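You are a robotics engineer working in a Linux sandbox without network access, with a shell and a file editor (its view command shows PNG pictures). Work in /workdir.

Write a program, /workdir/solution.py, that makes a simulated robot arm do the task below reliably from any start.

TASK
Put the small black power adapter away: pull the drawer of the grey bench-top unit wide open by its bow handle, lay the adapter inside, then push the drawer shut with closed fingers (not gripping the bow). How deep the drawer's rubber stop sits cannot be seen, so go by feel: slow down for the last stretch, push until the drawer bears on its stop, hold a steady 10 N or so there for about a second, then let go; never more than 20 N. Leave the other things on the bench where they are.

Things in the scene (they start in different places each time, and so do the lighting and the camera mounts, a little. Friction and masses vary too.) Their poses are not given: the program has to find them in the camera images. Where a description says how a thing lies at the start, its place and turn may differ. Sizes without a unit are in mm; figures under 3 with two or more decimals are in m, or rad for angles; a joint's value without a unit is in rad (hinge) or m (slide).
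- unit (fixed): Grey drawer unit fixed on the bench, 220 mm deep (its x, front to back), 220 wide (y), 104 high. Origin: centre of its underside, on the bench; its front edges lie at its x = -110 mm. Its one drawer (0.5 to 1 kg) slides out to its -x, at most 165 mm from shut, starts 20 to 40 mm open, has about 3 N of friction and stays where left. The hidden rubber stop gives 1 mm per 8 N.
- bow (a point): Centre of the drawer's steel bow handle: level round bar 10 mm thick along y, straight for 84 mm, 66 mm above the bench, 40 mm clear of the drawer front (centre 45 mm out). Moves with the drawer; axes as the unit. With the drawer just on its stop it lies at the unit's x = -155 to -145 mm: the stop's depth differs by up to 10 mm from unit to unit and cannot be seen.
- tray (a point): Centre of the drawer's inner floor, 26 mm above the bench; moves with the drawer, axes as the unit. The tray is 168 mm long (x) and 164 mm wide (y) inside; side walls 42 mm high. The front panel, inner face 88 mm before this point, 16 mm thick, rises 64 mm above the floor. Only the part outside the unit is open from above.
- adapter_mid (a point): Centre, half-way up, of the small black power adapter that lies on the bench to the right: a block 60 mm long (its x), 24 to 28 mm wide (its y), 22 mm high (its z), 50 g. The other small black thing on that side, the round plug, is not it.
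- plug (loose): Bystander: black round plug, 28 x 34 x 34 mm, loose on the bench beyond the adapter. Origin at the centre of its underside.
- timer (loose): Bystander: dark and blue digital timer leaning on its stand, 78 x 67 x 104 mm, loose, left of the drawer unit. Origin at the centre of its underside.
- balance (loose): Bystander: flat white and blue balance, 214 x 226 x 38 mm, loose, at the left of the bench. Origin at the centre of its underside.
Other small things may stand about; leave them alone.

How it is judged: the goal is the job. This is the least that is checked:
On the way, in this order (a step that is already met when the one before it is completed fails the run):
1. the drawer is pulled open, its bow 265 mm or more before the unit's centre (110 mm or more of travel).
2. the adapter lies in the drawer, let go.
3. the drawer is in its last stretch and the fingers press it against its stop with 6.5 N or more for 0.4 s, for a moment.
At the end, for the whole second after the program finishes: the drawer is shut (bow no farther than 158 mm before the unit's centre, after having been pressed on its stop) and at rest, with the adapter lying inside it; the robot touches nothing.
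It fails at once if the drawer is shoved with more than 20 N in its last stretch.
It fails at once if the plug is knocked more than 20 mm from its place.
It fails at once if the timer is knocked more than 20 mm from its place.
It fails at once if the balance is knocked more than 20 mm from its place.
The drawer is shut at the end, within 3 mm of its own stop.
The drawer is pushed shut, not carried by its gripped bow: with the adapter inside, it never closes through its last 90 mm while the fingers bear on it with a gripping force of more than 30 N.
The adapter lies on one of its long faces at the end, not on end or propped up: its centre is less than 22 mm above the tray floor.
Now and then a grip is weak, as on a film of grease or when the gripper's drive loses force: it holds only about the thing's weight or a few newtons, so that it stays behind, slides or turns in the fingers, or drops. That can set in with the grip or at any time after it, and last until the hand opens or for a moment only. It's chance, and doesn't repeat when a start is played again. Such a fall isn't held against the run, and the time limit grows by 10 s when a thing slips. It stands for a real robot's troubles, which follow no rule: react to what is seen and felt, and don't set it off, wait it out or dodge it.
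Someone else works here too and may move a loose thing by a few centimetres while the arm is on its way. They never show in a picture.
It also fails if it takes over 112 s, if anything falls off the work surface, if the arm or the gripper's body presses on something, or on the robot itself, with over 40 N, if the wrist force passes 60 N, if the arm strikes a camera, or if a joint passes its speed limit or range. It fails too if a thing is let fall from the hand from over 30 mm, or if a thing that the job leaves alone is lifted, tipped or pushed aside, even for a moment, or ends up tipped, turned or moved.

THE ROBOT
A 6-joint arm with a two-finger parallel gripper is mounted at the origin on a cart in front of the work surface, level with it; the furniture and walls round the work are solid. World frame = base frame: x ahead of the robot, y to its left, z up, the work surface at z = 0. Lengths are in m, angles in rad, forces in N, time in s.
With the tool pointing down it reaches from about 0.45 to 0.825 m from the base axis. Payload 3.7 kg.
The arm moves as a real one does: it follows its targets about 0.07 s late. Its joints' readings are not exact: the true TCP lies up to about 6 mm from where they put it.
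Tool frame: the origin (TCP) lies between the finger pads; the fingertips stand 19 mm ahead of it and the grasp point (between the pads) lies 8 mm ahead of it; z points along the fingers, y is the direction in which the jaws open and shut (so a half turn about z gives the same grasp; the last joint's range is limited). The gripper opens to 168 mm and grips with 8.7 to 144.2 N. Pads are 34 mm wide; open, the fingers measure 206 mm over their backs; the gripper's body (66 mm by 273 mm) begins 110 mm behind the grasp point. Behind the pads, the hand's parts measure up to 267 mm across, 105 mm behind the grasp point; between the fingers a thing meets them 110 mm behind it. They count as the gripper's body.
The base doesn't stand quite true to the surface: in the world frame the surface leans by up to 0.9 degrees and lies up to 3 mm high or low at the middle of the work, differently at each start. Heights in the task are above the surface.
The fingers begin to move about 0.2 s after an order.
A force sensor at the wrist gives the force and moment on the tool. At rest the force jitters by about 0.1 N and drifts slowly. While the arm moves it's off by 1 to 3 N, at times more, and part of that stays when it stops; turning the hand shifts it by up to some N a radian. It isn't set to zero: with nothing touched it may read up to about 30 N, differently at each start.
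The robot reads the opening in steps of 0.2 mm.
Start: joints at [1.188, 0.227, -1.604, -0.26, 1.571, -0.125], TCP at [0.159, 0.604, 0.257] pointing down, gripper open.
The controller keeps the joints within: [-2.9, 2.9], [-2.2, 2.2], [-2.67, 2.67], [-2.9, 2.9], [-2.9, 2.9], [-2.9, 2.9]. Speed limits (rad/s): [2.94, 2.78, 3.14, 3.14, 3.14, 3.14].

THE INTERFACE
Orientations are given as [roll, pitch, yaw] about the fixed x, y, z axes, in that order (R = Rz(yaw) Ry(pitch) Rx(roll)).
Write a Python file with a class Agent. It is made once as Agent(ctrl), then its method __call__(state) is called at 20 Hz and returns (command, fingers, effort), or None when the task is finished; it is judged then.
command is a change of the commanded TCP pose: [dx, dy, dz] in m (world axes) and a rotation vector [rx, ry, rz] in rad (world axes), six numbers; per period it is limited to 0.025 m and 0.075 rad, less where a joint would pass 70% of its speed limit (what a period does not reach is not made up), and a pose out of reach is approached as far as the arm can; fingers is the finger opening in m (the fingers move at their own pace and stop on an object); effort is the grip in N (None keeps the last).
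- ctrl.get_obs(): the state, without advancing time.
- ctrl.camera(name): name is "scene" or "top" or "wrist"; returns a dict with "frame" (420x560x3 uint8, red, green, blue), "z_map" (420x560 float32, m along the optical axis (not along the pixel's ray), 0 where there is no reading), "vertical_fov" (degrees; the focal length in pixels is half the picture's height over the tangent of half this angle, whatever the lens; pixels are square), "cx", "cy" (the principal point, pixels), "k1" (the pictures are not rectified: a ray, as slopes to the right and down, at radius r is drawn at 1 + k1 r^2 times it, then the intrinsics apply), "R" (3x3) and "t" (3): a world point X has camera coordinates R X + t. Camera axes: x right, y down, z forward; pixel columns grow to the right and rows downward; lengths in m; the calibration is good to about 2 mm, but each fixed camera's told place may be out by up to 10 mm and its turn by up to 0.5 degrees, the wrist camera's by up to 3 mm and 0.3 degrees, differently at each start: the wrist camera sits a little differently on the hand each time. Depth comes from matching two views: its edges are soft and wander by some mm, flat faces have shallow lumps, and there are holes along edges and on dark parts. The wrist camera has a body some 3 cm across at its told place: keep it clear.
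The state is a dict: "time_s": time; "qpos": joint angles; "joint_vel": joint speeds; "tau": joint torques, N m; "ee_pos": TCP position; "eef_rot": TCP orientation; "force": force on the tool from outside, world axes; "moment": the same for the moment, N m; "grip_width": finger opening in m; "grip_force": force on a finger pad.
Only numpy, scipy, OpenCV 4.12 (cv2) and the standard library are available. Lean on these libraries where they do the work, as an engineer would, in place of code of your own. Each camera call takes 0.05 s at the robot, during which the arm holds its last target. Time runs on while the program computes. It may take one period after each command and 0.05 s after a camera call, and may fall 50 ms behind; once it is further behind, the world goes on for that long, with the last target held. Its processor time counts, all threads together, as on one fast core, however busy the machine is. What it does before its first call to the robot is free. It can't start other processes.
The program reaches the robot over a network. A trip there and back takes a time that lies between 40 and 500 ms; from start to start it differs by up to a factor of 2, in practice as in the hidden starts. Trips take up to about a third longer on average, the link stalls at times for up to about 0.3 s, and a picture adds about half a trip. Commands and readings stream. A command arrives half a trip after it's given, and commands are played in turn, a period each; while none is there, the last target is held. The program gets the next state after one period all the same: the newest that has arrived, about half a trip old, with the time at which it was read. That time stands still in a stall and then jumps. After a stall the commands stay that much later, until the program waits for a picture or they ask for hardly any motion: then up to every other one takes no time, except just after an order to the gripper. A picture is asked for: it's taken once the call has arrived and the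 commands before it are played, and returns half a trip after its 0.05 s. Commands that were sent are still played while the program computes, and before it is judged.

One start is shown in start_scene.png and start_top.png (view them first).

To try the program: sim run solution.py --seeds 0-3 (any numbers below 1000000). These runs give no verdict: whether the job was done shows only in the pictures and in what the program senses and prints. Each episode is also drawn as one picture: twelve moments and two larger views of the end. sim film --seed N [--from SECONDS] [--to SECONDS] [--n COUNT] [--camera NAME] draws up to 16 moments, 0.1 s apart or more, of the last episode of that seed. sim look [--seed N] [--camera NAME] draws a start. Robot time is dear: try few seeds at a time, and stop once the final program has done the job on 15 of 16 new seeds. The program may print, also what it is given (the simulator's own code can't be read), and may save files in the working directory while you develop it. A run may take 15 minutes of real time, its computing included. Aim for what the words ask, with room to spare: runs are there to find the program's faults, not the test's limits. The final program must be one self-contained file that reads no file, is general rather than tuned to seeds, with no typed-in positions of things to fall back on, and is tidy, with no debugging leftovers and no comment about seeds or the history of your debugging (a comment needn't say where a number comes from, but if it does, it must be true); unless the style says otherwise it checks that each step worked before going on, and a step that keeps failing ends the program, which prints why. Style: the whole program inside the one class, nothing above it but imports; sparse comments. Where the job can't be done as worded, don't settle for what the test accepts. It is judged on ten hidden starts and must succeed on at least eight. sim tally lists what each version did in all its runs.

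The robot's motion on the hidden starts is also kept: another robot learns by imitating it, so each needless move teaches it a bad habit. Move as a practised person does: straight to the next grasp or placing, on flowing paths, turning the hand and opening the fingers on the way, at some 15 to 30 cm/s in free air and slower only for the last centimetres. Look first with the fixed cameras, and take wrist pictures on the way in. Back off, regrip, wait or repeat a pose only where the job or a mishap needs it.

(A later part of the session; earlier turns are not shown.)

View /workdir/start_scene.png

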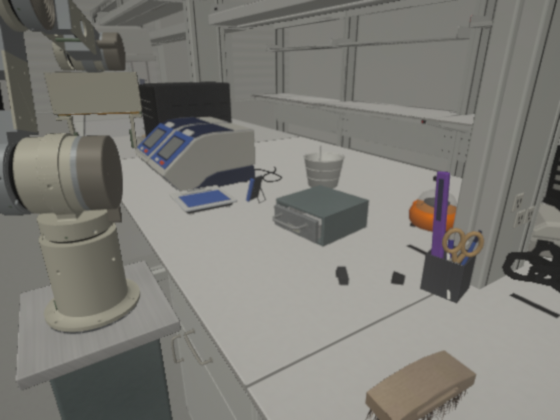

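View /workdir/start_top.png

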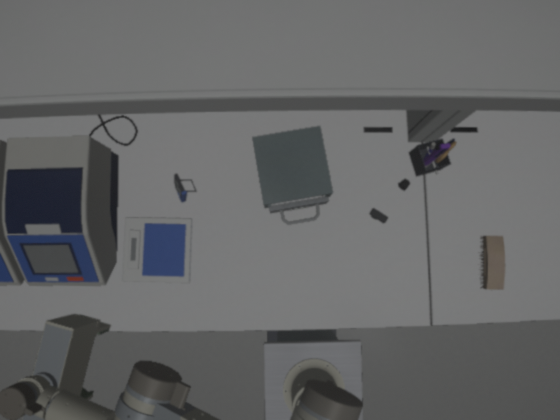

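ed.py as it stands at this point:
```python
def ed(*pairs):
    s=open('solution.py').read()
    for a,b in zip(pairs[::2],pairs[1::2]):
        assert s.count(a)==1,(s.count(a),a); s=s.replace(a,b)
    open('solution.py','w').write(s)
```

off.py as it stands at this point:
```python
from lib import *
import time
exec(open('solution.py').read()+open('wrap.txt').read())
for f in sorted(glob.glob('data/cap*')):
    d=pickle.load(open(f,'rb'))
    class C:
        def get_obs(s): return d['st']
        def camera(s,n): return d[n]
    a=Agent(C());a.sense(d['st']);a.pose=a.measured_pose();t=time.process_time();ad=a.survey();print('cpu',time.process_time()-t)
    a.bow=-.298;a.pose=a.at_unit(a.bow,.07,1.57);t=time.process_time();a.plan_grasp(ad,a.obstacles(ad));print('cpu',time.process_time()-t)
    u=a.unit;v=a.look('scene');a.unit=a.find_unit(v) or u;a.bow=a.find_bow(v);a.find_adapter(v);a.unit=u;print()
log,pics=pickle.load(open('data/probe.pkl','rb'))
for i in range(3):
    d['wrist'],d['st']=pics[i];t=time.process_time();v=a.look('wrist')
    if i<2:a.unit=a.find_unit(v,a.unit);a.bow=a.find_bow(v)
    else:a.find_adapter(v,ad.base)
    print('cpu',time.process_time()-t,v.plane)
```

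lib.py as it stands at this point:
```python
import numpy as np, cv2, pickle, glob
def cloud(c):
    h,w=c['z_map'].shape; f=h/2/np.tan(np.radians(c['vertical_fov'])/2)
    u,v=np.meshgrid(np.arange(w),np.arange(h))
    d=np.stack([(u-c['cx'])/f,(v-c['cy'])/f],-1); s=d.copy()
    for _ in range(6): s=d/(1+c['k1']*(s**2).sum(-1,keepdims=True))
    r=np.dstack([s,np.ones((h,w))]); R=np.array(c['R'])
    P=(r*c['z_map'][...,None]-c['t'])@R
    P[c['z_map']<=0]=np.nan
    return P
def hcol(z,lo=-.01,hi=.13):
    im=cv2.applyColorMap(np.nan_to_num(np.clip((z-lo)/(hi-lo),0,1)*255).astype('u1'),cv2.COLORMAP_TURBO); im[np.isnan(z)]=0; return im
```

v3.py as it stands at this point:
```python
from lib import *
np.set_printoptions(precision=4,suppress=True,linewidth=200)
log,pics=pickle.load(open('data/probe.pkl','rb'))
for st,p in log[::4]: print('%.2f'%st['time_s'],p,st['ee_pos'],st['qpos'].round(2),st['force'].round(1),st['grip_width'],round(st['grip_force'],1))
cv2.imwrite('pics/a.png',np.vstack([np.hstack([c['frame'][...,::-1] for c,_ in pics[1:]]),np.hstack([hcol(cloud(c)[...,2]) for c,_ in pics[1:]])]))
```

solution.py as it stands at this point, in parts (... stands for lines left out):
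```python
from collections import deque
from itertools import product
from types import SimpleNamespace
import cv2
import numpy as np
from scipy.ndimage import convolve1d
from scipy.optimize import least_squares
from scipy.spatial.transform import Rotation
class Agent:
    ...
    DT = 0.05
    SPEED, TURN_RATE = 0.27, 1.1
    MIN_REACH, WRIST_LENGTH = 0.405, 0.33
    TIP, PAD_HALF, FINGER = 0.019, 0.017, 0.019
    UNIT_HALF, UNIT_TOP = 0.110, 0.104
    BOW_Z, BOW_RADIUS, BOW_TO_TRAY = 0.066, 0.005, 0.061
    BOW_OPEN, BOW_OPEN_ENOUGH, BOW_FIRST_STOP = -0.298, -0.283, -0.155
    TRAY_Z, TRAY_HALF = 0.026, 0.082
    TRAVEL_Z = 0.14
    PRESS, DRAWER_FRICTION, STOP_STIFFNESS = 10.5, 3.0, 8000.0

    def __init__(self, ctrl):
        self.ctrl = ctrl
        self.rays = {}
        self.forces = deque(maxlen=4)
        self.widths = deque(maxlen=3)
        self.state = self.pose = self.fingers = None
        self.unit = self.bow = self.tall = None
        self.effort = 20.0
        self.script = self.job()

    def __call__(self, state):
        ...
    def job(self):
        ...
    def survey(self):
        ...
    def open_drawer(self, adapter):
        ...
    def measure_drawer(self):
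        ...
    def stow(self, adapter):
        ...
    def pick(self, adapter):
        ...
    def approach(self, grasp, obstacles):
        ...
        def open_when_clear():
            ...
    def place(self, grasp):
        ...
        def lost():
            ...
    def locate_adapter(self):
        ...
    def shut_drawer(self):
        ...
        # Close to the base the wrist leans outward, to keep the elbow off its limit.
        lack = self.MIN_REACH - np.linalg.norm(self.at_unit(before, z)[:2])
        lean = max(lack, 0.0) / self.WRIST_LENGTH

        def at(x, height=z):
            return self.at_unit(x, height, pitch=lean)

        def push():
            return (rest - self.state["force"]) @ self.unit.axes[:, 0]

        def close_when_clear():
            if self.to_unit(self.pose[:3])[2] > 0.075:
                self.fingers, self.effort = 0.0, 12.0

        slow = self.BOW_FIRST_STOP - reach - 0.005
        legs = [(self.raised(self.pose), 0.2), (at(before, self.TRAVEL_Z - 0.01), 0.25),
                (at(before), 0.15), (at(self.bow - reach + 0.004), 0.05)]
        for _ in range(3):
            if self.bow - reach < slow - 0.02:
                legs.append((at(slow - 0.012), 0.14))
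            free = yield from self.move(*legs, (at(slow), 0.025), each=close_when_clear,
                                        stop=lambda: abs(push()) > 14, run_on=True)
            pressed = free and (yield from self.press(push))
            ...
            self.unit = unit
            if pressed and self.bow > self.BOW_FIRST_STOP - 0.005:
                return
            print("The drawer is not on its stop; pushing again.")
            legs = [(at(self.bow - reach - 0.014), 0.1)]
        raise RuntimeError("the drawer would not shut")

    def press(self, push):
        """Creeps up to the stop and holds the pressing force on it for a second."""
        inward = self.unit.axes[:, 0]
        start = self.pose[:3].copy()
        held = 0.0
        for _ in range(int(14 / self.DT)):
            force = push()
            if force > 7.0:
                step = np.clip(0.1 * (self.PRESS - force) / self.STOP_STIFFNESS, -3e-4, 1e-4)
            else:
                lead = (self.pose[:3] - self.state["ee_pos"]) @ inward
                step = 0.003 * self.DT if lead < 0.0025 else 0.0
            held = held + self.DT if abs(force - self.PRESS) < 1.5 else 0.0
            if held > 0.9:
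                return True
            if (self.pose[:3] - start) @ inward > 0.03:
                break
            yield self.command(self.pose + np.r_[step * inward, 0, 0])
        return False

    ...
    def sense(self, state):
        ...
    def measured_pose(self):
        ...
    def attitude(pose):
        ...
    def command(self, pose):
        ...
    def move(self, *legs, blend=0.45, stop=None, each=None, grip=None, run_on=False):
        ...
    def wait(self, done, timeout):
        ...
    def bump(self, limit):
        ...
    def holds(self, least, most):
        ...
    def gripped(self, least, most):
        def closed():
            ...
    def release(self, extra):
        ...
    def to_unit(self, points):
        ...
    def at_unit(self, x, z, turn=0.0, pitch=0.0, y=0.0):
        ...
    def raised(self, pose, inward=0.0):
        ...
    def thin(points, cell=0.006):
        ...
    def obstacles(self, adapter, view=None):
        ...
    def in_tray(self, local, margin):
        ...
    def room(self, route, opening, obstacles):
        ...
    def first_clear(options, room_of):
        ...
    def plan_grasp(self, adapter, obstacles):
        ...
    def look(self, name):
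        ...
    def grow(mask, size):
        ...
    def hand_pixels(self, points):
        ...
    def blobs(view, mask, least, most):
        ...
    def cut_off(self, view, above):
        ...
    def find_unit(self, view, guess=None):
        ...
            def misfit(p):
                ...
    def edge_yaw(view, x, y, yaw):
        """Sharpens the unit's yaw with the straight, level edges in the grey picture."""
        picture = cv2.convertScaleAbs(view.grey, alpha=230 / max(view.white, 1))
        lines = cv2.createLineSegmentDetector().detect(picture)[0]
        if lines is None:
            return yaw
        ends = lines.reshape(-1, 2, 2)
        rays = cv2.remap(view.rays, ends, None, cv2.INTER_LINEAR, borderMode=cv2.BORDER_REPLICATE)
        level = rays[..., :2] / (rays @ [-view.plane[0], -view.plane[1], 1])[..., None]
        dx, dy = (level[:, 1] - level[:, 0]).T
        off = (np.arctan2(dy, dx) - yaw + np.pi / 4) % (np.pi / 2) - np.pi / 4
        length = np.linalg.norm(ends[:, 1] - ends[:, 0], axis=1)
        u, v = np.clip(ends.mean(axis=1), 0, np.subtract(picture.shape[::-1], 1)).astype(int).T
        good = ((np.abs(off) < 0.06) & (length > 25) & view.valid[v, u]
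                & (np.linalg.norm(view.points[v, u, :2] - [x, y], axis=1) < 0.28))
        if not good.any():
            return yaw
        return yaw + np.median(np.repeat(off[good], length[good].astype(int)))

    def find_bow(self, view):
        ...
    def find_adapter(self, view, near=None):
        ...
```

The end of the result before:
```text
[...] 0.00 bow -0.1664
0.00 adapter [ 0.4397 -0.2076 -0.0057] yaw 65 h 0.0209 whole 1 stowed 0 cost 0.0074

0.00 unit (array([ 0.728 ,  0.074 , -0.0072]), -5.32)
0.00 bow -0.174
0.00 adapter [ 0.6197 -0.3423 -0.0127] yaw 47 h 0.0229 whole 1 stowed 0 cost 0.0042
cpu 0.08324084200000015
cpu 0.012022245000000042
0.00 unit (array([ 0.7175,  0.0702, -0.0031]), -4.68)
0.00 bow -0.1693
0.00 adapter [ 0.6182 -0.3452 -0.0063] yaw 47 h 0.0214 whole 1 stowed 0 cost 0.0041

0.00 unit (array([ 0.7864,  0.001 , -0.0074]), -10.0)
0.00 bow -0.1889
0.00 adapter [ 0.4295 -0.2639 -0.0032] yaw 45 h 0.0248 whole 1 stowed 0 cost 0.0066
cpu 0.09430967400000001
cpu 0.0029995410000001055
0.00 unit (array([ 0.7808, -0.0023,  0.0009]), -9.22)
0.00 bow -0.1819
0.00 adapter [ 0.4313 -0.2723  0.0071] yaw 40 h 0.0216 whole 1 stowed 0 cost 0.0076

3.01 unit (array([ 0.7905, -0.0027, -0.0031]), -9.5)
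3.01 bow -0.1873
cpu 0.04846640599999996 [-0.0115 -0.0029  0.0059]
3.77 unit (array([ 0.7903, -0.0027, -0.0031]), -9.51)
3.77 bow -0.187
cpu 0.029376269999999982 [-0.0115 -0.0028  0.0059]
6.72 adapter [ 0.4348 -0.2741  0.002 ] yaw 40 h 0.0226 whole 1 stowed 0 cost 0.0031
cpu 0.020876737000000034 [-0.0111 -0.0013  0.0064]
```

```bash
cd /workdir; python3 - <<'E'
from ed import ed
ed('''        good = ((np.abs(off) < 0.06) & (length > 25) & view.valid[v, u]
''','''        top = cv2.dilate(view.height, np.ones((9, 9), np.uint8))[v, u]
        good = ((np.abs(off) < 0.06) & (length > 25) & (top > 0.05) & (top < 0.125)
''')
E
OMP_NUM_THREADS=1 python3 off.py | grep unit
cat > go.sh <<'E'
cat solution.py wrap.txt > dev.py; sim run dev.py --seeds $1
E
cat > tr.py <<'E'
from lib import *
import sys
np.set_printoptions(precision=1,suppress=True,linewidth=200,floatmode='fixed')
log,pics,U=pickle.load(open('data/run_%s.pkl'%sys.argv[1],'rb'))
a,b,k=float(sys.argv[2]),float(sys.argv[3]),int(sys.argv[4])
f0=log[0][0]['force']
for st,p,ph,fi in log[::k]:
    if a<=st['time_s']<=b: print('%.2f'%st['time_s'],(p[:3]-U.origin)@U.axes*1e3,(st['ee_pos']-U.origin)@U.axes*1e3,(st['force']-f0)@U.axes,'%.0f %.1f %.0f'%(fi*1e3,st['grip_width']*1e3,st['grip_force']),ph)
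ims=[np.vstack([c['frame'][...,::-1],hcol(cloud(c)[...,2])]) for n,c,*_ in pics[1:9]]
im=np.hstack(ims);cv2.imwrite('pics/a.png',cv2.resize(im,None,fx=1900/im.shape[1],fy=1900/im.shape[1],interpolation=cv2.INTER_AREA))
E
sh go.sh 4
```

```text
0.00 unit (array([0.732 , 0.0741, 0.0042]), 1.97)
0.00 unit (array([ 0.7269,  0.0846, -0.0063]), 1.64)
0.00 unit (array([ 0.759 ,  0.0472, -0.0108]), 10.2)
0.00 unit (array([ 0.7637,  0.0328, -0.0028]), 11.25)
0.00 unit (array([ 0.7494, -0.002 ,  0.0019]), -11.52)
0.00 unit (array([ 0.7341, -0.0125,  0.0107]), -11.64)
0.00 unit (array([0.7538, 0.1255, 0.0038]), -9.48)
0.00 unit (array([0.7365, 0.1301, 0.0014]), -9.62)
0.00 unit (array([ 0.728 ,  0.074 , -0.0072]), -5.32)
0.00 unit (array([ 0.7178,  0.0701, -0.0032]), -5.3)
0.00 unit (array([ 0.7864,  0.001 , -0.0074]), -10.0)
0.00 unit (array([ 0.7808, -0.0023,  0.0009]), -9.22)
3.01 unit (array([ 0.7905, -0.0027, -0.0031]), -9.5)
3.77 unit (array([ 0.7903, -0.0027, -0.0031]), -9.51)
seed 4: ran (27.04 s, 0.19 s of it while the program computed)
  peaks (forces smoothed over 0.04 s; joint_speed as a share of its limit): {'wrist_N': 13.74, 'joint_speed': 0.39}
  printed:
    0.19 unit (array([ 0.7864,  0.001 , -0.0074]), -10.0)
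    0.19 bow -0.1889
    0.19 adapter [ 0.4295 -0.2639 -0.0032] yaw 45 h 0.0248 whole 1 stowed 0 cost 0.0066
    3.89 unit (array([ 0.7899, -0.0038, -0.0028]), -9.47)
    3.89 bow -0.1866
    5.70 gripped True 0.0098 20.9
    7.44 grasp [ 0.433  -0.2687  0.0265  0.7834  0.    ] open 0.060 room inf
    9.81 adapter [ 0.4361 -0.2736  0.0016] yaw 44 h 0.0227 whole 1 stowed 0 cost 0.0035
    9.81 grasp [ 0.4361 -0.2736  0.0266  0.7647  0.    ] open 0.060 room inf
    11.51 gripped True 0.0279 25.1
    15.22 adapter [0.6192 0.0264 0.0256] yaw -11 h 0.0226 whole 1 stowed 1 cost 0.0047
    25.62 unit (array([ 0.793 , -0.0033, -0.0026]), -9.54)
    25.62 bow -0.1497
    Done: the adapter is in the drawer and the drawer is shut.
    log 72927
    press: bow by touch -0.1466 peak 10.9 last 10.8 dur 5.6 min q3 -2.41
seed 4 drawn, picture: /workdir/pics/film_8_4.png
1 run
```

```bash
cd /workdir; python3 tr.py 72927 3.8 27 3
```

View /workdir/pics/film_8_4.png

View /workdir/pics/a.png

```text
3.97 [-192.5    5.2  148.1] [-193.1    6.1  151.5] [ 0.0  0.1 -0.1] 31 31.1 0 open_drawer/move
4.19 [-189.9    2.9  135.5] [-192.9    6.2  151.7] [ 0.0 -0.0 -0.1] 31 31.1 0 open_drawer/move
4.34 [-187.2    0.5  118.2] [-193.0    6.2  151.4] [0.1 0.2 0.2] 31 31.1 0 open_drawer/move
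4.50 [-186.6    0.0  104.9] [-190.7    5.6  148.5] [0.1 0.5 1.9] 31 31.1 0 open_drawer/move
4.65 [-186.6    0.0   92.9] [-188.2    2.7  132.3] [0.8 0.1 0.2] 31 31.1 0 open_drawer/move
4.79 [-186.6   -0.0   81.0] [-187.5    0.2  113.4] [ 0.5 -0.9 -0.3] 31 31.1 0 open_drawer/move
4.94 [-186.6   -0.0   72.5] [-186.8    0.0  101.5] [-0.2  0.2 -0.0] 31 31.1 0 open_drawer/move
5.10 [-186.6   -0.0   70.1] [-186.1    0.1   90.5] [0.2 0.6 0.1] 0 31.1 0 open_drawer/move
5.24 [-186.6   -0.0   70.0] [-186.6    0.1   78.9] [ 0.5  0.2 -0.7] 0 31.1 0 open_drawer/gripped/gripped/wait
5.39 [-186.6   -0.0   70.0] [-187.2    0.1   70.6] [-0.3  0.0 -0.9] 0 31.1 0 open_drawer/gripped/gripped/wait
5.55 [-186.6   -0.0   70.0] [-186.7    0.1   70.0] [0.2 0.1 0.2] 0 27.7 0 open_drawer/gripped/gripped/wait
5.70 [-186.7   -0.0   70.0] [-186.5    0.1   70.6] [ 3.0  0.9 -1.2] 0 9.8 21 open_drawer/move
5.85 [-191.7   -0.0   70.0] [-186.5    0.1   70.6] [ 0.8 -0.2 -2.5] 0 9.8 20 open_drawer/move
5.99 [-207.7   -0.0   70.0] [-186.4    0.1   70.6] [ 0.8 -0.3 -2.5] 0 9.8 20 open_drawer/move
6.14 [-228.6   -0.0   70.0] [-187.9    0.1   70.6] [ 5.0  1.7 -0.5] 0 9.8 20 open_drawer/move
6.30 [-249.6   -0.0   70.0] [-199.7    0.2   70.5] [5.3 2.4 1.6] 0 9.8 20 open_drawer/move
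6.45 [-270.6   -0.0   70.0] [-220.5    0.4   70.5] [ 4.4  3.0 -4.3] 0 9.8 20 open_drawer/move
6.60 [-289.1   -0.0   70.0] [-242.0    0.6   70.5] [ 4.3  4.0 -5.8] 0 9.8 20 open_drawer/move
6.75 [-297.3   -0.0   70.0] [-263.0    0.8   70.4] [ 4.0  4.6 -6.0] 0 9.8 20 open_drawer/move
6.89 [-298.0   -0.0   70.0] [-282.4    0.9   70.4] [ 3.5  5.5 -7.5] 30 9.8 20 open_drawer/release/wait
7.03 [-298.0   -0.0   70.0] [-296.0    1.1   70.5] [  1.8   5.2 -11.9] 30 9.8 20 open_drawer/release/wait
7.19 [-298.0   -0.0   70.0] [-299.3    1.1   70.4] [  2.8   5.2 -10.7] 30 9.8 20 open_drawer/release/wait
7.34 [-298.0   -0.0   70.0] [-299.2    1.1   70.3] [ 2.6  5.2 -7.8] 30 9.8 20 open_drawer/release/wait
7.49 [-298.0   -0.0   71.4] [-298.7    0.5   70.7] [ 0.1  0.1 -0.1] 30 25.0 0 stow/pick/approach/move
7.65 [-298.2   -0.1   87.9] [-298.3    0.4   70.6] [ 0.2  0.2 -0.1] 30 29.6 0 stow/pick/approach/move
7.78 [-299.0   -4.9  119.3] [-298.1    0.4   70.6] [ 0.2  0.1 -0.1] 30 29.9 0 stow/pick/approach/move
7.94 [-301.5  -29.2  135.3] [-300.4    0.1   74.8] [-0.1  0.7 -3.1] 60 29.9 0 stow/pick/approach/move
8.10 [-305.4  -68.2  136.4] [-300.5   -1.1  104.3] [-0.0  0.7 -1.4] 60 29.9 0 stow/pick/approach/move
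8.24 [-309.3 -108.5  136.2] [-298.2  -13.6  135.2] [-0.1  2.8  3.3] 60 29.9 0 stow/pick/approach/move
8.39 [-313.3 -148.8  136.0] [-301.0  -48.5  141.5] [-0.9  1.1  0.5] 60 38.2 0 stow/pick/approach/move
8.54 [-317.2 -189.1  135.7] [-306.4  -90.4  138.3] [-1.4 -0.1 -0.7] 60 57.6 0 stow/pick/approach/move
8.69 [-321.1 -229.2  134.2] [-310.3 -131.1  138.1] [ 0.6  0.4 -0.4] 60 59.8 0 stow/pick/approach/move
8.83 [-324.8 -267.9  126.1] [-313.9 -169.4  138.0] [-0.1  1.2 -0.3] 60 60.0 0 stow/pick/approach/move
8.98 [-328.4 -305.5  112.0] [-318.9 -209.4  137.1] [ 0.4  0.9 -0.5] 60 60.0 0 stow/pick/approach/move
9.15 [-331.4 -337.9   99.0] [-322.5 -253.7  133.2] [ 0.4 -0.0  2.1] 60 60.0 0 stow/pick/approach/move
9.30 [-332.7 -351.8   93.4] [-326.3 -291.7  120.5] [0.6 0.5 0.4] 60 60.0 0 stow/pick/approach/move
9.44 [-332.7 -352.9   92.8] [-330.4 -325.4  105.1] [ 0.4 -0.6 -0.2] 60 60.0 0 stow/pick/move
9.96 [-329.9 -349.9   89.5] [-332.1 -352.4   94.7] [0.1 0.0 0.1] 60 60.0 0 stow/pick/move
10.11 [-320.5 -340.3   78.8] [-331.7 -352.4   94.3] [-0.5 -0.2  0.2] 60 60.0 0 stow/pick/move
10.25 [-310.0 -329.6   65.3] [-327.1 -348.9   89.7] [-0.7 -0.4  1.2] 60 60.0 0 stow/pick/move
10.41 [-305.5 -325.0   53.5] [-316.3 -336.2   74.9] [-0.3  0.5 -0.5] 60 60.0 0 stow/pick/move
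10.57 [-305.1 -324.6   42.9] [-307.5 -324.9   59.1] [ 0.9  1.0 -0.6] 60 60.0 0 stow/pick/move
10.71 [-305.0 -324.5   32.7] [-304.4 -323.4   49.6] [0.5 0.0 0.0] 60 60.0 0 stow/pick/move
10.86 [-304.9 -324.5   26.1] [-304.0 -324.4   41.2] [0.0 0.2 0.5] 60 60.0 0 stow/pick/move
11.02 [-304.9 -324.5   24.6] [-304.8 -324.3   30.2] [ 0.1  0.4 -0.2] 0 60.0 0 stow/pick/move
11.17 [-304.9 -324.5   24.6] [-305.5 -323.9   24.4] [-0.1  0.2 -0.6] 0 60.0 0 stow/pick/gripped/gripped/wait
11.31 [-304.9 -324.5   24.6] [-304.9 -324.2   24.9] [-0.0  0.2 -0.1] 0 56.6 0 stow/pick/gripped/gripped/wait
11.46 [-304.9 -324.5   24.6] [-304.7 -324.5   25.5] [-0.1  0.3  0.2] 0 35.5 0 stow/pick/gripped/gripped/wait
11.62 [-304.9 -324.5   27.1] [-304.7 -324.5   25.5] [-0.2  0.5  0.7] 0 27.9 25 stow/place/move
11.77 [-305.0 -324.4   40.5] [-304.6 -324.5   25.7] [ 0.1  0.1 -0.5] 0 27.9 25 stow/place/move
11.91 [-303.0 -319.0   64.9] [-306.2 -323.7   28.3] [-0.2 -0.1 -1.9] 0 27.9 25 stow/place/move
12.06 [-296.5 -302.2   95.7] [-307.1 -322.9   44.5] [-0.8 -0.7 -2.0] 0 27.9 25 stow/place/move
12.21 [-287.0 -278.2  123.6] [-303.3 -316.1   72.8] [-1.1 -1.4 -1.0] 0 27.9 25 stow/place/move
12.36 [-274.0 -246.1  135.1] [-294.9 -297.1  105.8] [ 0.2 -0.5  0.2] 0 27.9 25 stow/place/move
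12.52 [-259.0 -208.9  136.3] [-281.9 -269.9  134.4] [-0.2 -1.4  2.2] 0 27.9 25 stow/place/move
12.67 [-243.8 -171.4  136.6] [-268.1 -235.2  140.9] [0.3 0.3 0.6] 0 27.9 25 stow/place/move
12.81 [-228.6 -133.9  136.9] [-254.7 -198.6  138.8] [ 0.5  0.3 -0.8] 0 27.9 25 stow/place/move
12.95 [-213.3  -96.3  137.3] [-240.5 -162.9  138.7] [-0.1 -0.1 -0.6] 0 27.9 25 stow/place/move
13.11 [-198.1  -58.8  137.6] [-224.3 -123.3  139.2] [ 0.1  0.8 -1.1] 0 27.9 25 stow/place/move
13.26 [-183.8  -23.5  136.5] [-209.1  -85.7  139.5] [-0.1  1.0 -0.5] 0 27.9 25 stow/place/move
13.40 [-175.6   -3.5  125.4] [-194.7  -50.4  139.9] [-0.8  1.0 -0.5] 0 27.9 25 stow/place/move
13.56 [-174.1   -0.2  103.5] [-180.3  -14.9  137.4] [1.0 2.8 1.0] 0 27.9 25 stow/place/move
13.71 [-173.8   -0.1   80.1] [-174.2    0.4  122.8] [0.1 2.3 0.3] 0 27.9 25 stow/place/move
13.87 [-173.6   -0.1   63.9] [-173.3    0.8   98.4] [ 0.0  0.3 -1.1] 0 27.9 25 stow/place/move
14.01 [-173.6   -0.0   57.1] [-173.6    0.4   76.4] [-0.2  0.8 -0.7] 0 27.9 25 stow/place/move
14.15 [-173.5   -0.0   53.1] [-174.2    0.3   62.0] [ 0.2  0.8 -1.7] 0 27.9 25 stow/place/move
14.31 [-173.5   -0.0   51.2] [-173.0    0.3   57.5] [ 0.0  0.7 -0.5] 0 27.9 25 stow/place/move
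14.46 [-173.5   -0.0   51.0] [-172.8    0.3   54.2] [ 0.1  0.1 -0.1] 0 27.9 25 stow/place/move
14.62 [-173.5   -0.0   51.0] [-173.2    0.2   52.0] [-0.8  0.3  4.6] 56 27.9 25 stow/place/release/wait
14.76 [-173.5   -0.0   51.0] [-173.1    0.2   52.0] [-0.5  0.3  2.9] 56 27.9 25 stow/place/release/wait
14.90 [-173.5   -0.0   51.0] [-173.2    0.2   52.0] [-0.0  0.5 -0.2] 56 30.4 0 stow/place/release/wait
15.32 [-173.5   -0.0   54.3] [-173.3    0.2   51.7] [0.3 0.4 0.1] 56 55.9 0 shut_drawer/move
15.47 [-173.7   -0.1   72.1] [-173.6    0.2   51.4] [0.1 0.5 0.1] 56 55.9 0 shut_drawer/move
15.62 [-174.1   -0.2  100.9] [-176.2   -0.1   56.2] [-0.8  0.3 -2.7] 0 55.9 0 shut_drawer/move
15.77 [-179.8   -0.3  126.3] [-175.8   -0.2   77.2] [-0.3  0.1 -1.8] 0 55.9 0 shut_drawer/move
15.92 [-204.0   -0.3  135.8] [-174.8   -0.2  110.1] [1.1 0.2 0.7] 0 55.9 0 shut_drawer/move
15.98 [-240.4   -0.2  134.8] [-176.3   -0.4  122.6] [ 0.5 -0.1  0.6] 0 50.7 0 shut_drawer/move
16.23 [-277.9   -0.1  132.9] [-207.7   -1.0  139.6] [3.4 0.7 2.6] 0 14.7 0 shut_drawer/move
16.36 [-312.6   -0.1  129.5] [-240.4   -1.1  134.7] [-0.4  0.6 -1.8] 0 1.2 0 shut_drawer/move
16.52 [-331.3   -0.0  117.2] [-280.0   -0.8  133.9] [0.2 0.2 0.4] 0 0.5 0 shut_drawer/move
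16.67 [-334.0   -0.0   96.3] [-313.4   -0.5  131.7] [-1.0  0.1  0.7] 0 0.5 0 shut_drawer/move
16.82 [-332.7   -0.0   77.7] [-329.3    0.0  122.6] [-1.7  0.5  2.4] 0 0.5 0 shut_drawer/move
16.97 [-327.6   -0.0   70.5] [-331.8   -0.0  100.0] [0.0 0.4 0.4] 0 0.5 0 shut_drawer/move
17.12 [-319.5   -0.0   70.0] [-332.8   -0.0   76.5] [-0.9  0.2 -1.7] 0 0.5 0 shut_drawer/move
17.26 [-305.7   -0.0   70.0] [-329.4   -0.0   69.3] [-0.6  0.2 -1.5] 0 0.5 0 shut_drawer/move
17.42 [-285.9   -0.0   70.0] [-317.8    0.3   72.2] [-3.6  1.0 -2.5] 0 0.5 1 shut_drawer/move
17.57 [-264.9   -0.0   70.0] [-303.8    0.2   72.2] [-5.1 -0.6  1.4] 0 0.5 2 shut_drawer/move
17.73 [-243.9   -0.0   70.0] [-282.2    0.0   72.1] [-3.7 -0.6  3.8] 0 0.5 2 shut_drawer/move
17.87 [-222.9   -0.0   70.0] [-262.3   -0.0   71.9] [-4.1 -1.2  3.6] 0 0.5 2 shut_drawer/move
18.02 [-203.6   -0.0   70.0] [-240.1   -0.2   72.0] [-4.2 -1.9  4.2] 0 0.5 2 shut_drawer/move
18.16 [-192.4   -0.0   70.0] [-221.5   -0.3   72.0] [-3.8 -1.7  3.1] 0 0.5 2 shut_drawer/move
18.32 [-187.9   -0.0   70.0] [-201.3   -0.4   71.7] [-2.9 -1.2  2.7] 0 0.5 2 shut_drawer/move
18.47 [-184.4    0.0   70.0] [-191.0   -0.3   71.0] [-2.6 -0.0  2.8] 0 0.5 2 shut_drawer/move
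18.62 [-182.3   -0.0   70.0] [-187.4   -0.3   71.0] [-3.4 -1.7 -0.2] 0 0.5 2 shut_drawer/move
18.77 [-182.0   -0.0   70.0] [-184.1   -0.3   71.0] [-3.2 -2.2  0.7] 0 0.5 2 shut_drawer/press
18.92 [-181.5   -0.0   70.0] [-182.0   -0.0   70.7] [-2.9 -1.9  1.8] 0 0.5 1 shut_drawer/press
19.06 [-181.1   -0.0   70.0] [-181.7    0.1   70.7] [-3.1 -2.0  1.4] 0 0.5 2 shut_drawer/press
19.22 [-180.6   -0.0   70.0] [-181.3    0.1   70.7] [-3.1 -2.2  1.5] 0 0.5 1 shut_drawer/press
19.36 [-180.2   -0.0   70.0] [-180.9    0.2   70.6] [-3.2 -2.0  1.7] 0 0.5 1 shut_drawer/press
19.52 [-179.7   -0.0   70.0] [-180.4    0.3   70.6] [-3.1 -1.9  1.9] 0 0.5 2 shut_drawer/press
19.67 [-179.3   -0.0   70.0] [-179.9    0.2   70.6] [-3.1 -1.6  2.1] 0 0.5 2 shut_drawer/press
19.82 [-178.8   -0.0   70.0] [-179.5    0.2   70.6] [-3.2 -1.5  2.2] 0 0.5 2 shut_drawer/press
19.97 [-178.4   -0.0   70.0] [-179.0    0.2   70.6] [-3.3 -1.5  2.4] 0 0.5 2 shut_drawer/press
20.12 [-177.9   -0.0   70.0] [-178.6    0.2   70.6] [-3.2 -1.6  2.3] 0 0.5 1 shut_drawer/press
20.26 [-177.5   -0.0   70.0] [-178.2    0.2   70.6] [-3.1 -1.4  2.3] 0 0.5 2 shut_drawer/press
20.42 [-177.0   -0.0   70.0] [-177.7    0.2   70.5] [-3.2 -1.6  2.5] 0 0.5 1 shut_drawer/press
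20.57 [-176.6   -0.0   70.0] [-177.2    0.2   70.5] [-3.1 -1.6  2.7] 0 0.5 1 shut_drawer/press
20.72 [-176.1   -0.0   70.0] [-176.8    0.2   70.5] [-3.1 -1.7  2.6] 0 0.5 1 shut_drawer/press
20.87 [-175.7   -0.0   70.0] [-176.4    0.2   70.5] [-3.0 -1.6  2.6] 0 0.5 2 shut_drawer/press
21.02 [-175.2   -0.0   70.0] [-175.9    0.2   70.5] [-3.2 -1.6  2.6] 0 0.5 1 shut_drawer/press
21.17 [-174.8   -0.0   70.0] [-175.5    0.2   70.5] [-3.5 -1.6  2.8] 0 0.5 1 shut_drawer/press
21.32 [-174.3   -0.0   70.0] [-175.0    0.2   70.5] [-3.2 -1.7  2.7] 0 0.5 1 shut_drawer/press
21.48 [-173.9   -0.0   70.0] [-174.6    0.2   70.5] [-3.1 -1.5  2.6] 0 0.5 1 shut_drawer/press
21.62 [-173.4   -0.0   70.0] [-174.1    0.2   70.5] [-3.2 -1.5  2.6] 0 0.5 1 shut_drawer/press
21.77 [-173.0   -0.0   70.0] [-173.7    0.2   70.5] [-3.3 -1.5  2.7] 0 0.5 1 shut_drawer/press
21.92 [-172.5   -0.0   70.0] [-173.2    0.2   70.5] [-3.3 -1.6  2.7] 0 0.5 1 shut_drawer/press
22.06 [-172.1   -0.0   70.0] [-172.8    0.2   70.5] [-3.1 -1.5  2.7] 0 0.5 1 shut_drawer/press
22.22 [-171.6   -0.0   70.0] [-172.3    0.2   70.5] [-3.0 -1.5  2.4] 0 0.5 1 shut_drawer/press
22.37 [-171.2   -0.0   70.0] [-171.9    0.2   70.5] [-2.8 -1.4  2.5] 0 0.5 1 shut_drawer/press
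22.52 [-170.7   -0.0   70.0] [-171.4    0.2   70.5] [-3.1 -1.4  2.4] 0 0.5 1 shut_drawer/press
22.68 [-170.3   -0.0   70.0] [-171.0    0.2   70.5] [-3.1 -1.5  2.4] 0 0.5 2 shut_drawer/press
22.82 [-169.8   -0.0   70.0] [-170.5    0.2   70.5] [-3.1 -1.5  2.4] 0 0.5 1 shut_drawer/press
22.97 [-169.4   -0.0   70.0] [-170.1    0.2   70.5] [-3.0 -1.4  2.4] 0 0.5 1 shut_drawer/press
23.12 [-168.9   -0.0   70.0] [-169.6    0.2   70.5] [-3.9 -1.6  2.8] 0 0.5 2 shut_drawer/press
23.27 [-168.5   -0.0   70.0] [-169.3    0.2   70.5] [-6.3 -1.9  5.0] 0 0.5 3 shut_drawer/press
23.41 [-168.4   -0.0   70.0] [-169.0    0.2   70.4] [-8.7 -2.2  6.6] 0 0.5 4 shut_drawer/press
23.56 [-168.3   -0.0   70.0] [-168.6    0.2   70.4] [-10.6  -2.3   8.3] 0 0.5 5 shut_drawer/press
23.71 [-168.4   -0.0   70.0] [-168.6    0.2   70.4] [-10.8  -2.5   8.3] 0 0.5 5 shut_drawer/press
23.87 [-168.4   -0.0   70.0] [-168.6    0.2   70.4] [-10.7  -2.5   8.3] 0 0.5 5 shut_drawer/press
24.01 [-168.4   -0.0   70.0] [-168.6    0.2   70.4] [-10.8  -2.4   8.3] 0 0.5 5 shut_drawer/press
24.17 [-168.4   -0.0   70.0] [-168.6    0.2   70.4] [-10.8  -2.4   8.3] 0 0.5 5 shut_drawer/press
24.32 [-168.5   -0.0   70.0] [-168.6    0.2   70.4] [-10.8  -2.4   8.4] 0 0.5 5 shut_drawer/move
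24.47 [-170.6   -0.0   70.0] [-168.6    0.2   70.4] [-10.6  -2.4   8.3] 0 0.5 5 shut_drawer/move
24.62 [-177.3   -0.0   70.7] [-168.6    0.2   70.4] [-9.9 -2.4  8.6] 0 0.5 5 shut_drawer/move
24.76 [-184.3   -0.0   79.5] [-171.3    0.0   69.8] [1.4 0.6 0.1] 0 0.5 0 shut_drawer/move
24.92 [-188.9   -0.0   98.9] [-180.0   -0.5   71.2] [-0.4  0.2 -2.0] 0 0.5 0 shut_drawer/move
25.07 [-192.2   -0.0  117.3] [-186.6   -0.2   84.9] [ 0.1  0.1 -1.5] 0 0.5 0 shut_drawer/move
25.22 [-193.5   -0.0  124.5] [-190.3   -0.1  105.8] [-0.0  1.0  0.5] 0 0.5 0 shut_drawer/move
25.37 [-193.6   -0.0  125.0] [-191.9    0.0  124.2] [0.1 0.4 1.9] 0 0.5 0
```

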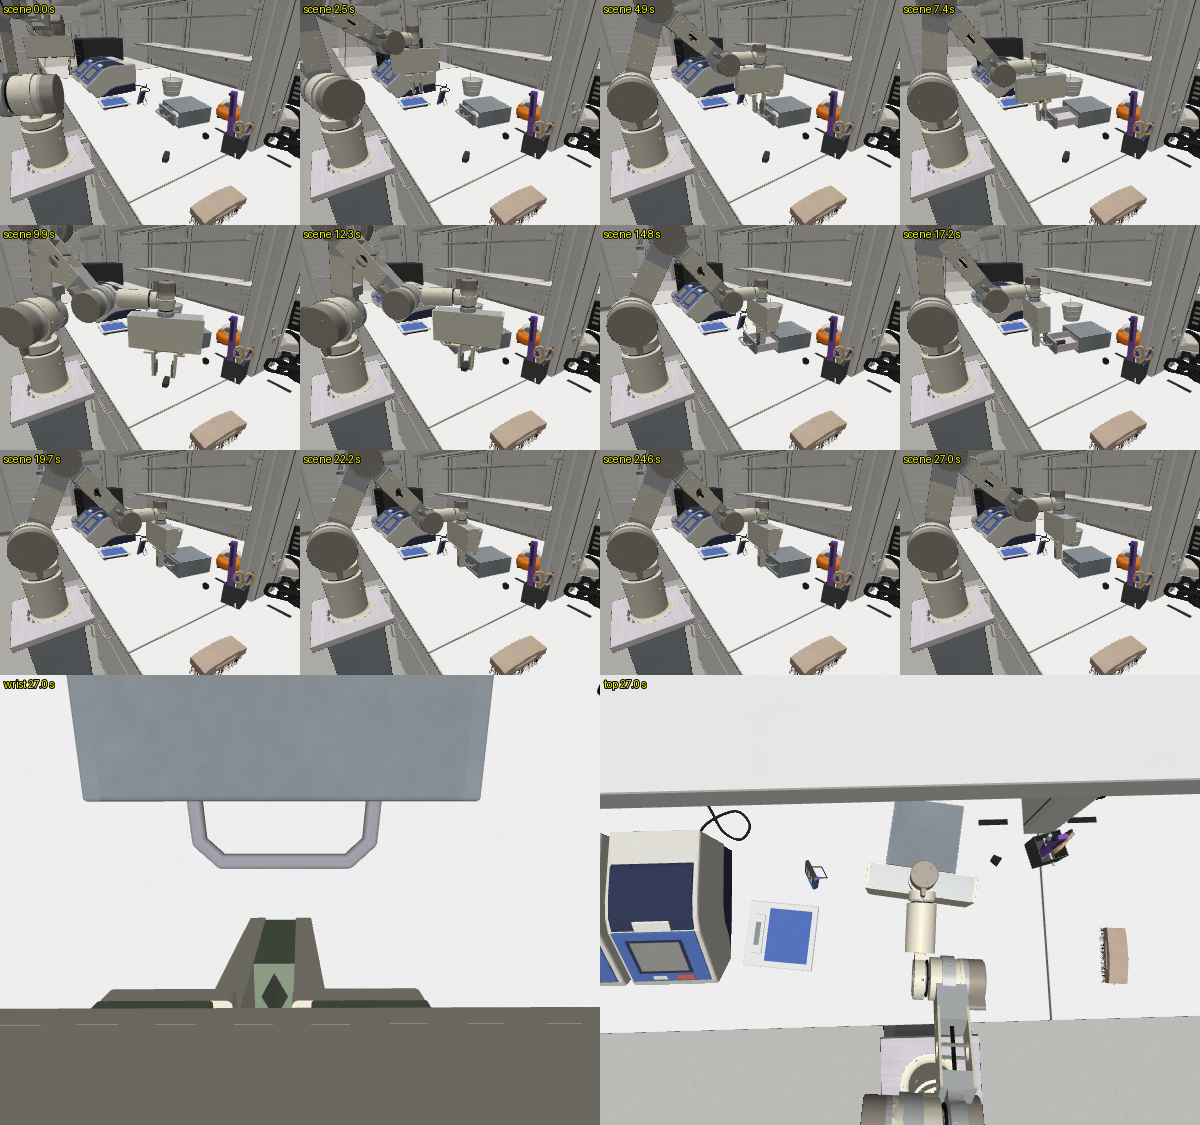

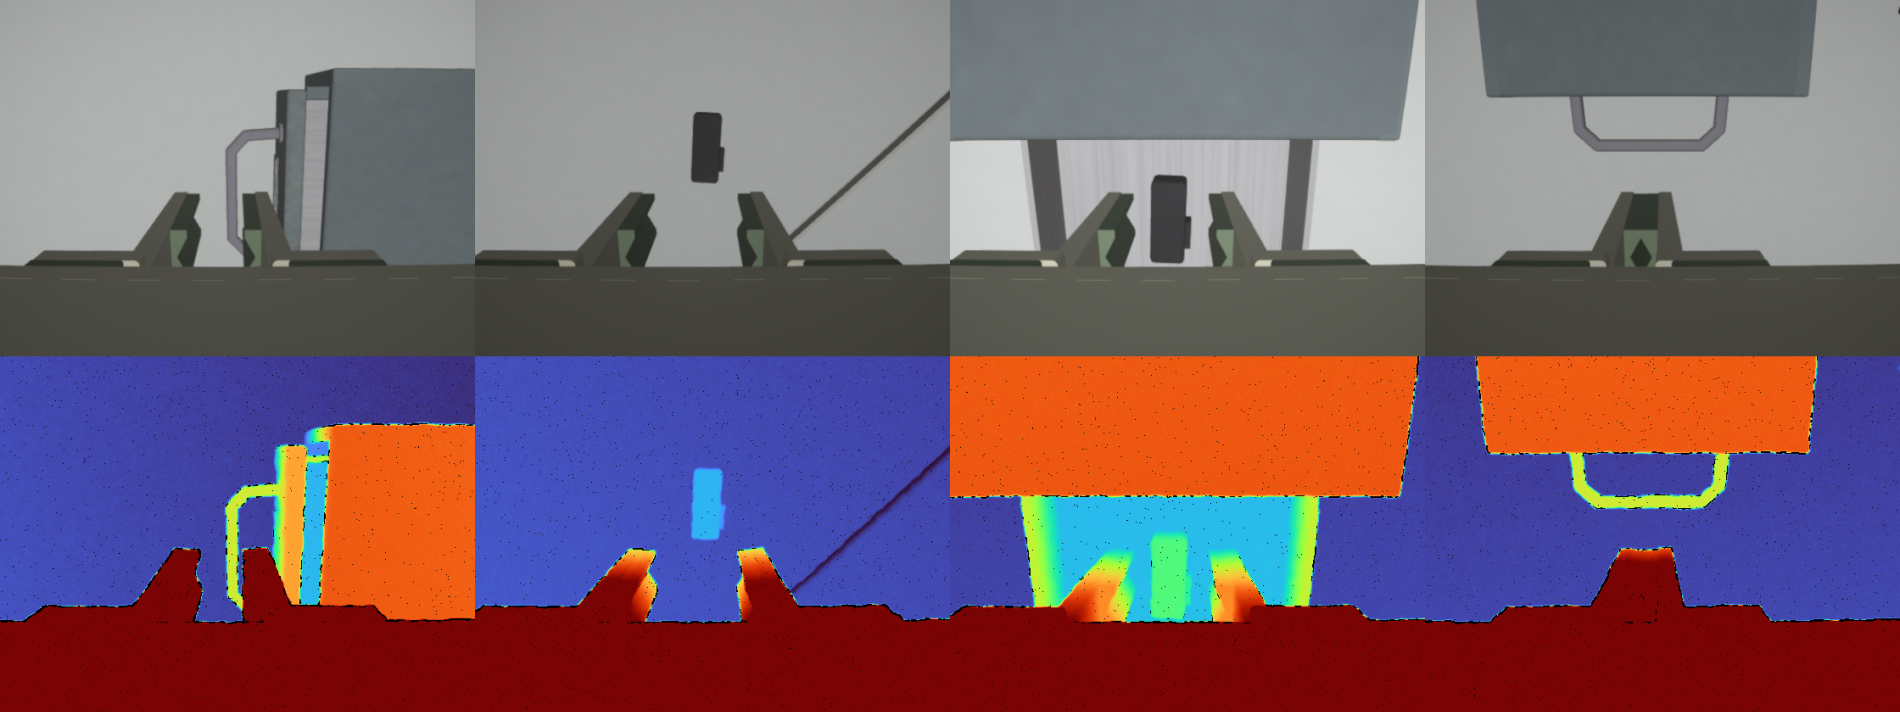

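```bash
cd /workdir; python3 - <<'E'
from ed import ed
ed('''            pressed = free and (yield from self.press(push))''','''            pressed = free and (yield from self.press(rest))''',
'''        def push():
            return (rest - self.state["force"]) @ self.unit.axes[:, 0]
''','''        def blocked():
            return abs((self.state["force"] - rest) @ self.unit.axes[:, 0]) > 14
''','stop=lambda: abs(push()) > 14','stop=blocked',
'def press(self, push):','def press(self, rest):',
'''            force = push()
            if force > 7.0:
''','''            felt = self.state["force"] - rest
            force = -felt @ inward
            if force > 6.0:
''',
'''                lead = (self.pose[:3] - self.state["ee_pos"]) @ inward
                step = 0.003 * self.DT if lead < 0.0025 else 0.0
''','''                # Travel ordered but not yet felt is kept too short to overload the stop.
                lead = (self.pose[:3] - self.state["ee_pos"]) @ inward
                step = (0.0035 if lead < 0.0014 else 0.0005) * self.DT
            drag = felt + force * inward
''','np.r_[step * inward, 0, 0]','np.r_[step * inward + 2e-6 * drag, 0, 0]',
'PRESS, DRAWER_FRICTION, STOP_STIFFNESS = 10.5, 3.0, 8000.0','PRESS, STOP_STIFFNESS = 10.5, 8000.0',
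'self.effort = 20.0','self.effort = 15.0')
E
sh go.sh 0-3; sh go.sh 5
```

```text
seed 0: ran (27.48 s, 0.19 s of it while the program computed)
  peaks (forces smoothed over 0.04 s; joint_speed as a share of its limit): {'wrist_N': 17.48, 'joint_speed': 0.32}
  printed:
    0.21 unit (array([ 0.7494, -0.002 ,  0.0019]), -11.52)
    0.21 bow -0.1797
    0.21 adapter [ 0.5516 -0.3315 -0.0008] yaw 26 h 0.0232 whole 1 stowed 0 cost 0.0080
    3.84 unit (array([ 0.7388, -0.0065,  0.0027]), -11.05)
    3.84 bow -0.1773
    5.61 gripped True 0.0098 14.4
    7.36 grasp [ 0.5411 -0.3361  0.0251  0.4519  0.    ] open 0.060 room 0.040
    9.88 adapter [ 0.5446 -0.3351  0.0009] yaw 25 h 0.0226 whole 1 stowed 0 cost 0.0021
    9.88 grasp [ 0.5446 -0.3351  0.0259  0.4308  0.    ] open 0.060 room 0.036
    11.63 gripped True 0.0277 25.0
    15.49 adapter [0.5691 0.0273 0.0299] yaw -12 h 0.0223 whole 1 stowed 1 cost 0.0043
    26.05 unit (array([ 0.7402, -0.0036,  0.0033]), -11.04)
    26.05 bow -0.1471
    Done: the adapter is in the drawer and the drawer is shut.
    log 88746
    press: bow by touch -0.1445 peak 10.7 last 10.6 dur 5.7 min q3 -2.55
seed 1: ran (26.17 s, 0.19 s of it while the program computed)
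  peaks (forces smoothed over 0.04 s; joint_speed as a share of its limit): {'wrist_N': 13.37, 'joint_speed': 0.3}
  printed:
    0.21 unit (array([ 0.759 ,  0.0472, -0.0108]), 10.2)
    0.21 bow -0.1831
    0.21 adapter [ 0.5598 -0.2723 -0.0097] yaw 32 h 0.0233 whole 1 stowed 0 cost 0.0068
    3.98 unit (array([ 0.7604,  0.0307, -0.0023]), 10.48)
    3.98 bow -0.1836
    5.67 gripped True 0.0098 15.0
    7.42 grasp [ 0.5613 -0.2888  0.0238  0.5512  0.    ] open 0.060 room 0.025
    9.88 adapter [ 0.5598 -0.2852  0.0009] yaw 31 h 0.0227 whole 1 stowed 0 cost 0.0023
    9.88 grasp [ 0.5598 -0.2852  0.0259  0.5484  0.    ] open 0.060 room 0.015
    11.68 gripped True 0.0277 25.0
    15.25 adapter [0.589  0.0027 0.0263] yaw 10 h 0.0224 whole 1 stowed 1 cost 0.0045
    24.73 unit (array([ 0.7629,  0.0361, -0.0022]), 10.3)
    24.73 bow -0.1531
    Done: the adapter is in the drawer and the drawer is shut.
    log 56071
    press: bow by touch -0.1480 peak 11.5 last 11.3 dur 4.6 min q3 -2.50
seed 2: ran (27.37 s, 0.12 s of it while the program computed)
  peaks (forces smoothed over 0.04 s; joint_speed as a share of its limit): {'wrist_N': 13.64, 'joint_speed': 0.45}; upsets: ['adapter was moved 19 mm at 8.7 s']
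  printed:
    0.24 unit (array([0.7538, 0.1255, 0.0038]), -9.48)
    0.24 bow -0.1751
    0.24 adapter [ 0.4528 -0.2125 -0.0022] yaw 64 h 0.0244 whole 1 stowed 0 cost 0.0024
    3.62 unit (array([ 0.7433,  0.1173, -0.0004]), -9.51)
    3.62 bow -0.1735
    5.31 gripped True 0.0098 17.8
    7.12 grasp [ 0.4423 -0.2207  0.0186  1.1234  0.    ] open 0.060 room inf
    9.82 adapter [ 0.459  -0.229  -0.0047] yaw 64 h 0.0226 whole 1 stowed 0 cost 0.0040
    9.82 grasp [ 0.459  -0.229   0.0203  1.1164  0.    ] open 0.060 room inf
    11.62 gripped True 0.0277 25.0
    15.63 adapter [0.5714 0.1469 0.0256] yaw -10 h 0.0224 whole 1 stowed 1 cost 0.0048
    25.94 unit (array([ 0.7434,  0.1202, -0.0006]), -9.52)
    25.94 bow -0.1487
    Done: the adapter is in the drawer and the drawer is shut.
    log 01314
    press: bow by touch -0.1462 peak 11.6 last 11.3 dur 5.2 min q3 -2.46
seed 3: ran (26.31 s, 0.19 s of it while the program computed)
  peaks (forces smoothed over 0.04 s; joint_speed as a share of its limit): {'wrist_N': 13.44, 'joint_speed': 0.35}; upsets: ['adapter was moved 25 mm at 8.4 s']
  printed:
    0.20 unit (array([0.732 , 0.0741, 0.0042]), 1.97)
    0.20 bow -0.1893
    0.20 adapter [ 0.5095 -0.3572  0.0022] yaw 30 h 0.0246 whole 1 stowed 0 cost 0.0056
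    3.68 unit (array([0.7288, 0.0781, 0.0001]), 1.88)
    3.68 bow -0.1869
    5.45 gripped True 0.0098 14.6
    7.10 grasp [ 0.5063 -0.3533  0.023   0.5279  0.    ] open 0.060 room 0.078
    9.82 adapter [ 0.4946 -0.3325 -0.0043] yaw 28 h 0.0226 whole 1 stowed 0 cost 0.0052
    9.82 grasp [ 0.4946 -0.3325  0.0207  0.48    0.    ] open 0.060 room 0.099
    11.61 gripped True 0.0277 25.0
    15.68 adapter [0.5543 0.0734 0.0243] yaw 2 h 0.0225 whole 1 stowed 1 cost 0.0039
    24.88 unit (array([0.7316, 0.0793, 0.0003]), 1.82)
    24.88 bow -0.1523
    Done: the adapter is in the drawer and the drawer is shut.
    log 31115
    press: bow by touch -0.1490 peak 10.9 last 10.6 dur 4.3 min q3 -2.59
seed 0 drawn, picture: /workdir/pics/film_12_0.png
seed 1 drawn, picture: /workdir/pics/film_12_1.png
seed 2 drawn, picture: /workdir/pics/film_12_2.png
seed 3 drawn, picture: /workdir/pics/film_12_3.png
4 run
seed 5: ran (28.22 s, 0.12 s of it while the program computed)
  peaks (forces smoothed over 0.04 s; joint_speed as a share of its limit): {'wrist_N': 12.52, 'joint_speed': 0.44}
  printed:
    0.20 unit (array([ 0.728 ,  0.074 , -0.0072]), -5.32)
    0.20 bow -0.174
    0.20 adapter [ 0.6197 -0.3423 -0.0127] yaw 47 h 0.0229 whole 1 stowed 0 cost 0.0042
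    3.60 unit (array([ 0.7247,  0.0706, -0.0036]), -5.11)
    3.60 bow -0.1749
    5.25 gripped True 0.0098 16.1
    6.99 grasp [ 0.6133 -0.3491  0.0216  0.8241 -0.38  ] open 0.060 room 0.001
    9.82 adapter [ 0.6213 -0.344  -0.0071] yaw 47 h 0.0226 whole 1 stowed 0 cost 0.0034
    9.82 grasp [ 0.618  -0.3409  0.0236 -0.7517 -0.38  ] open 0.094 room 0.017
    12.02 adapter [ 0.6219 -0.3487 -0.0079] yaw 47 h 0.0227 whole 1 stowed 0 cost 0.0029
    12.02 grasp [ 0.6188 -0.352   0.0228  0.8163 -0.38  ] open 0.060 room 0.000
    14.15 adapter [ 0.6217 -0.3446 -0.0074] yaw 48 h 0.0227 whole 1 stowed 0 cost 0.0015
    14.15 grasp [ 0.6183 -0.3415  0.0233 -0.7282 -0.38  ] open 0.094 room 0.016
    18.10 gripped True 0.0598 25.0
    22.48 adapter [0.5593 0.0857 0.0243] yaw 85 h 0.0226 whole 1 stowed 1 cost 0.0036
    26.32 unit None
    26.58 unit None
    26.84 unit None
    Stopped: the wrist camera does not show the unit and its bow
    log 62088
seed 5 drawn, picture: /workdir/pics/film_13_5.png
1 run
```

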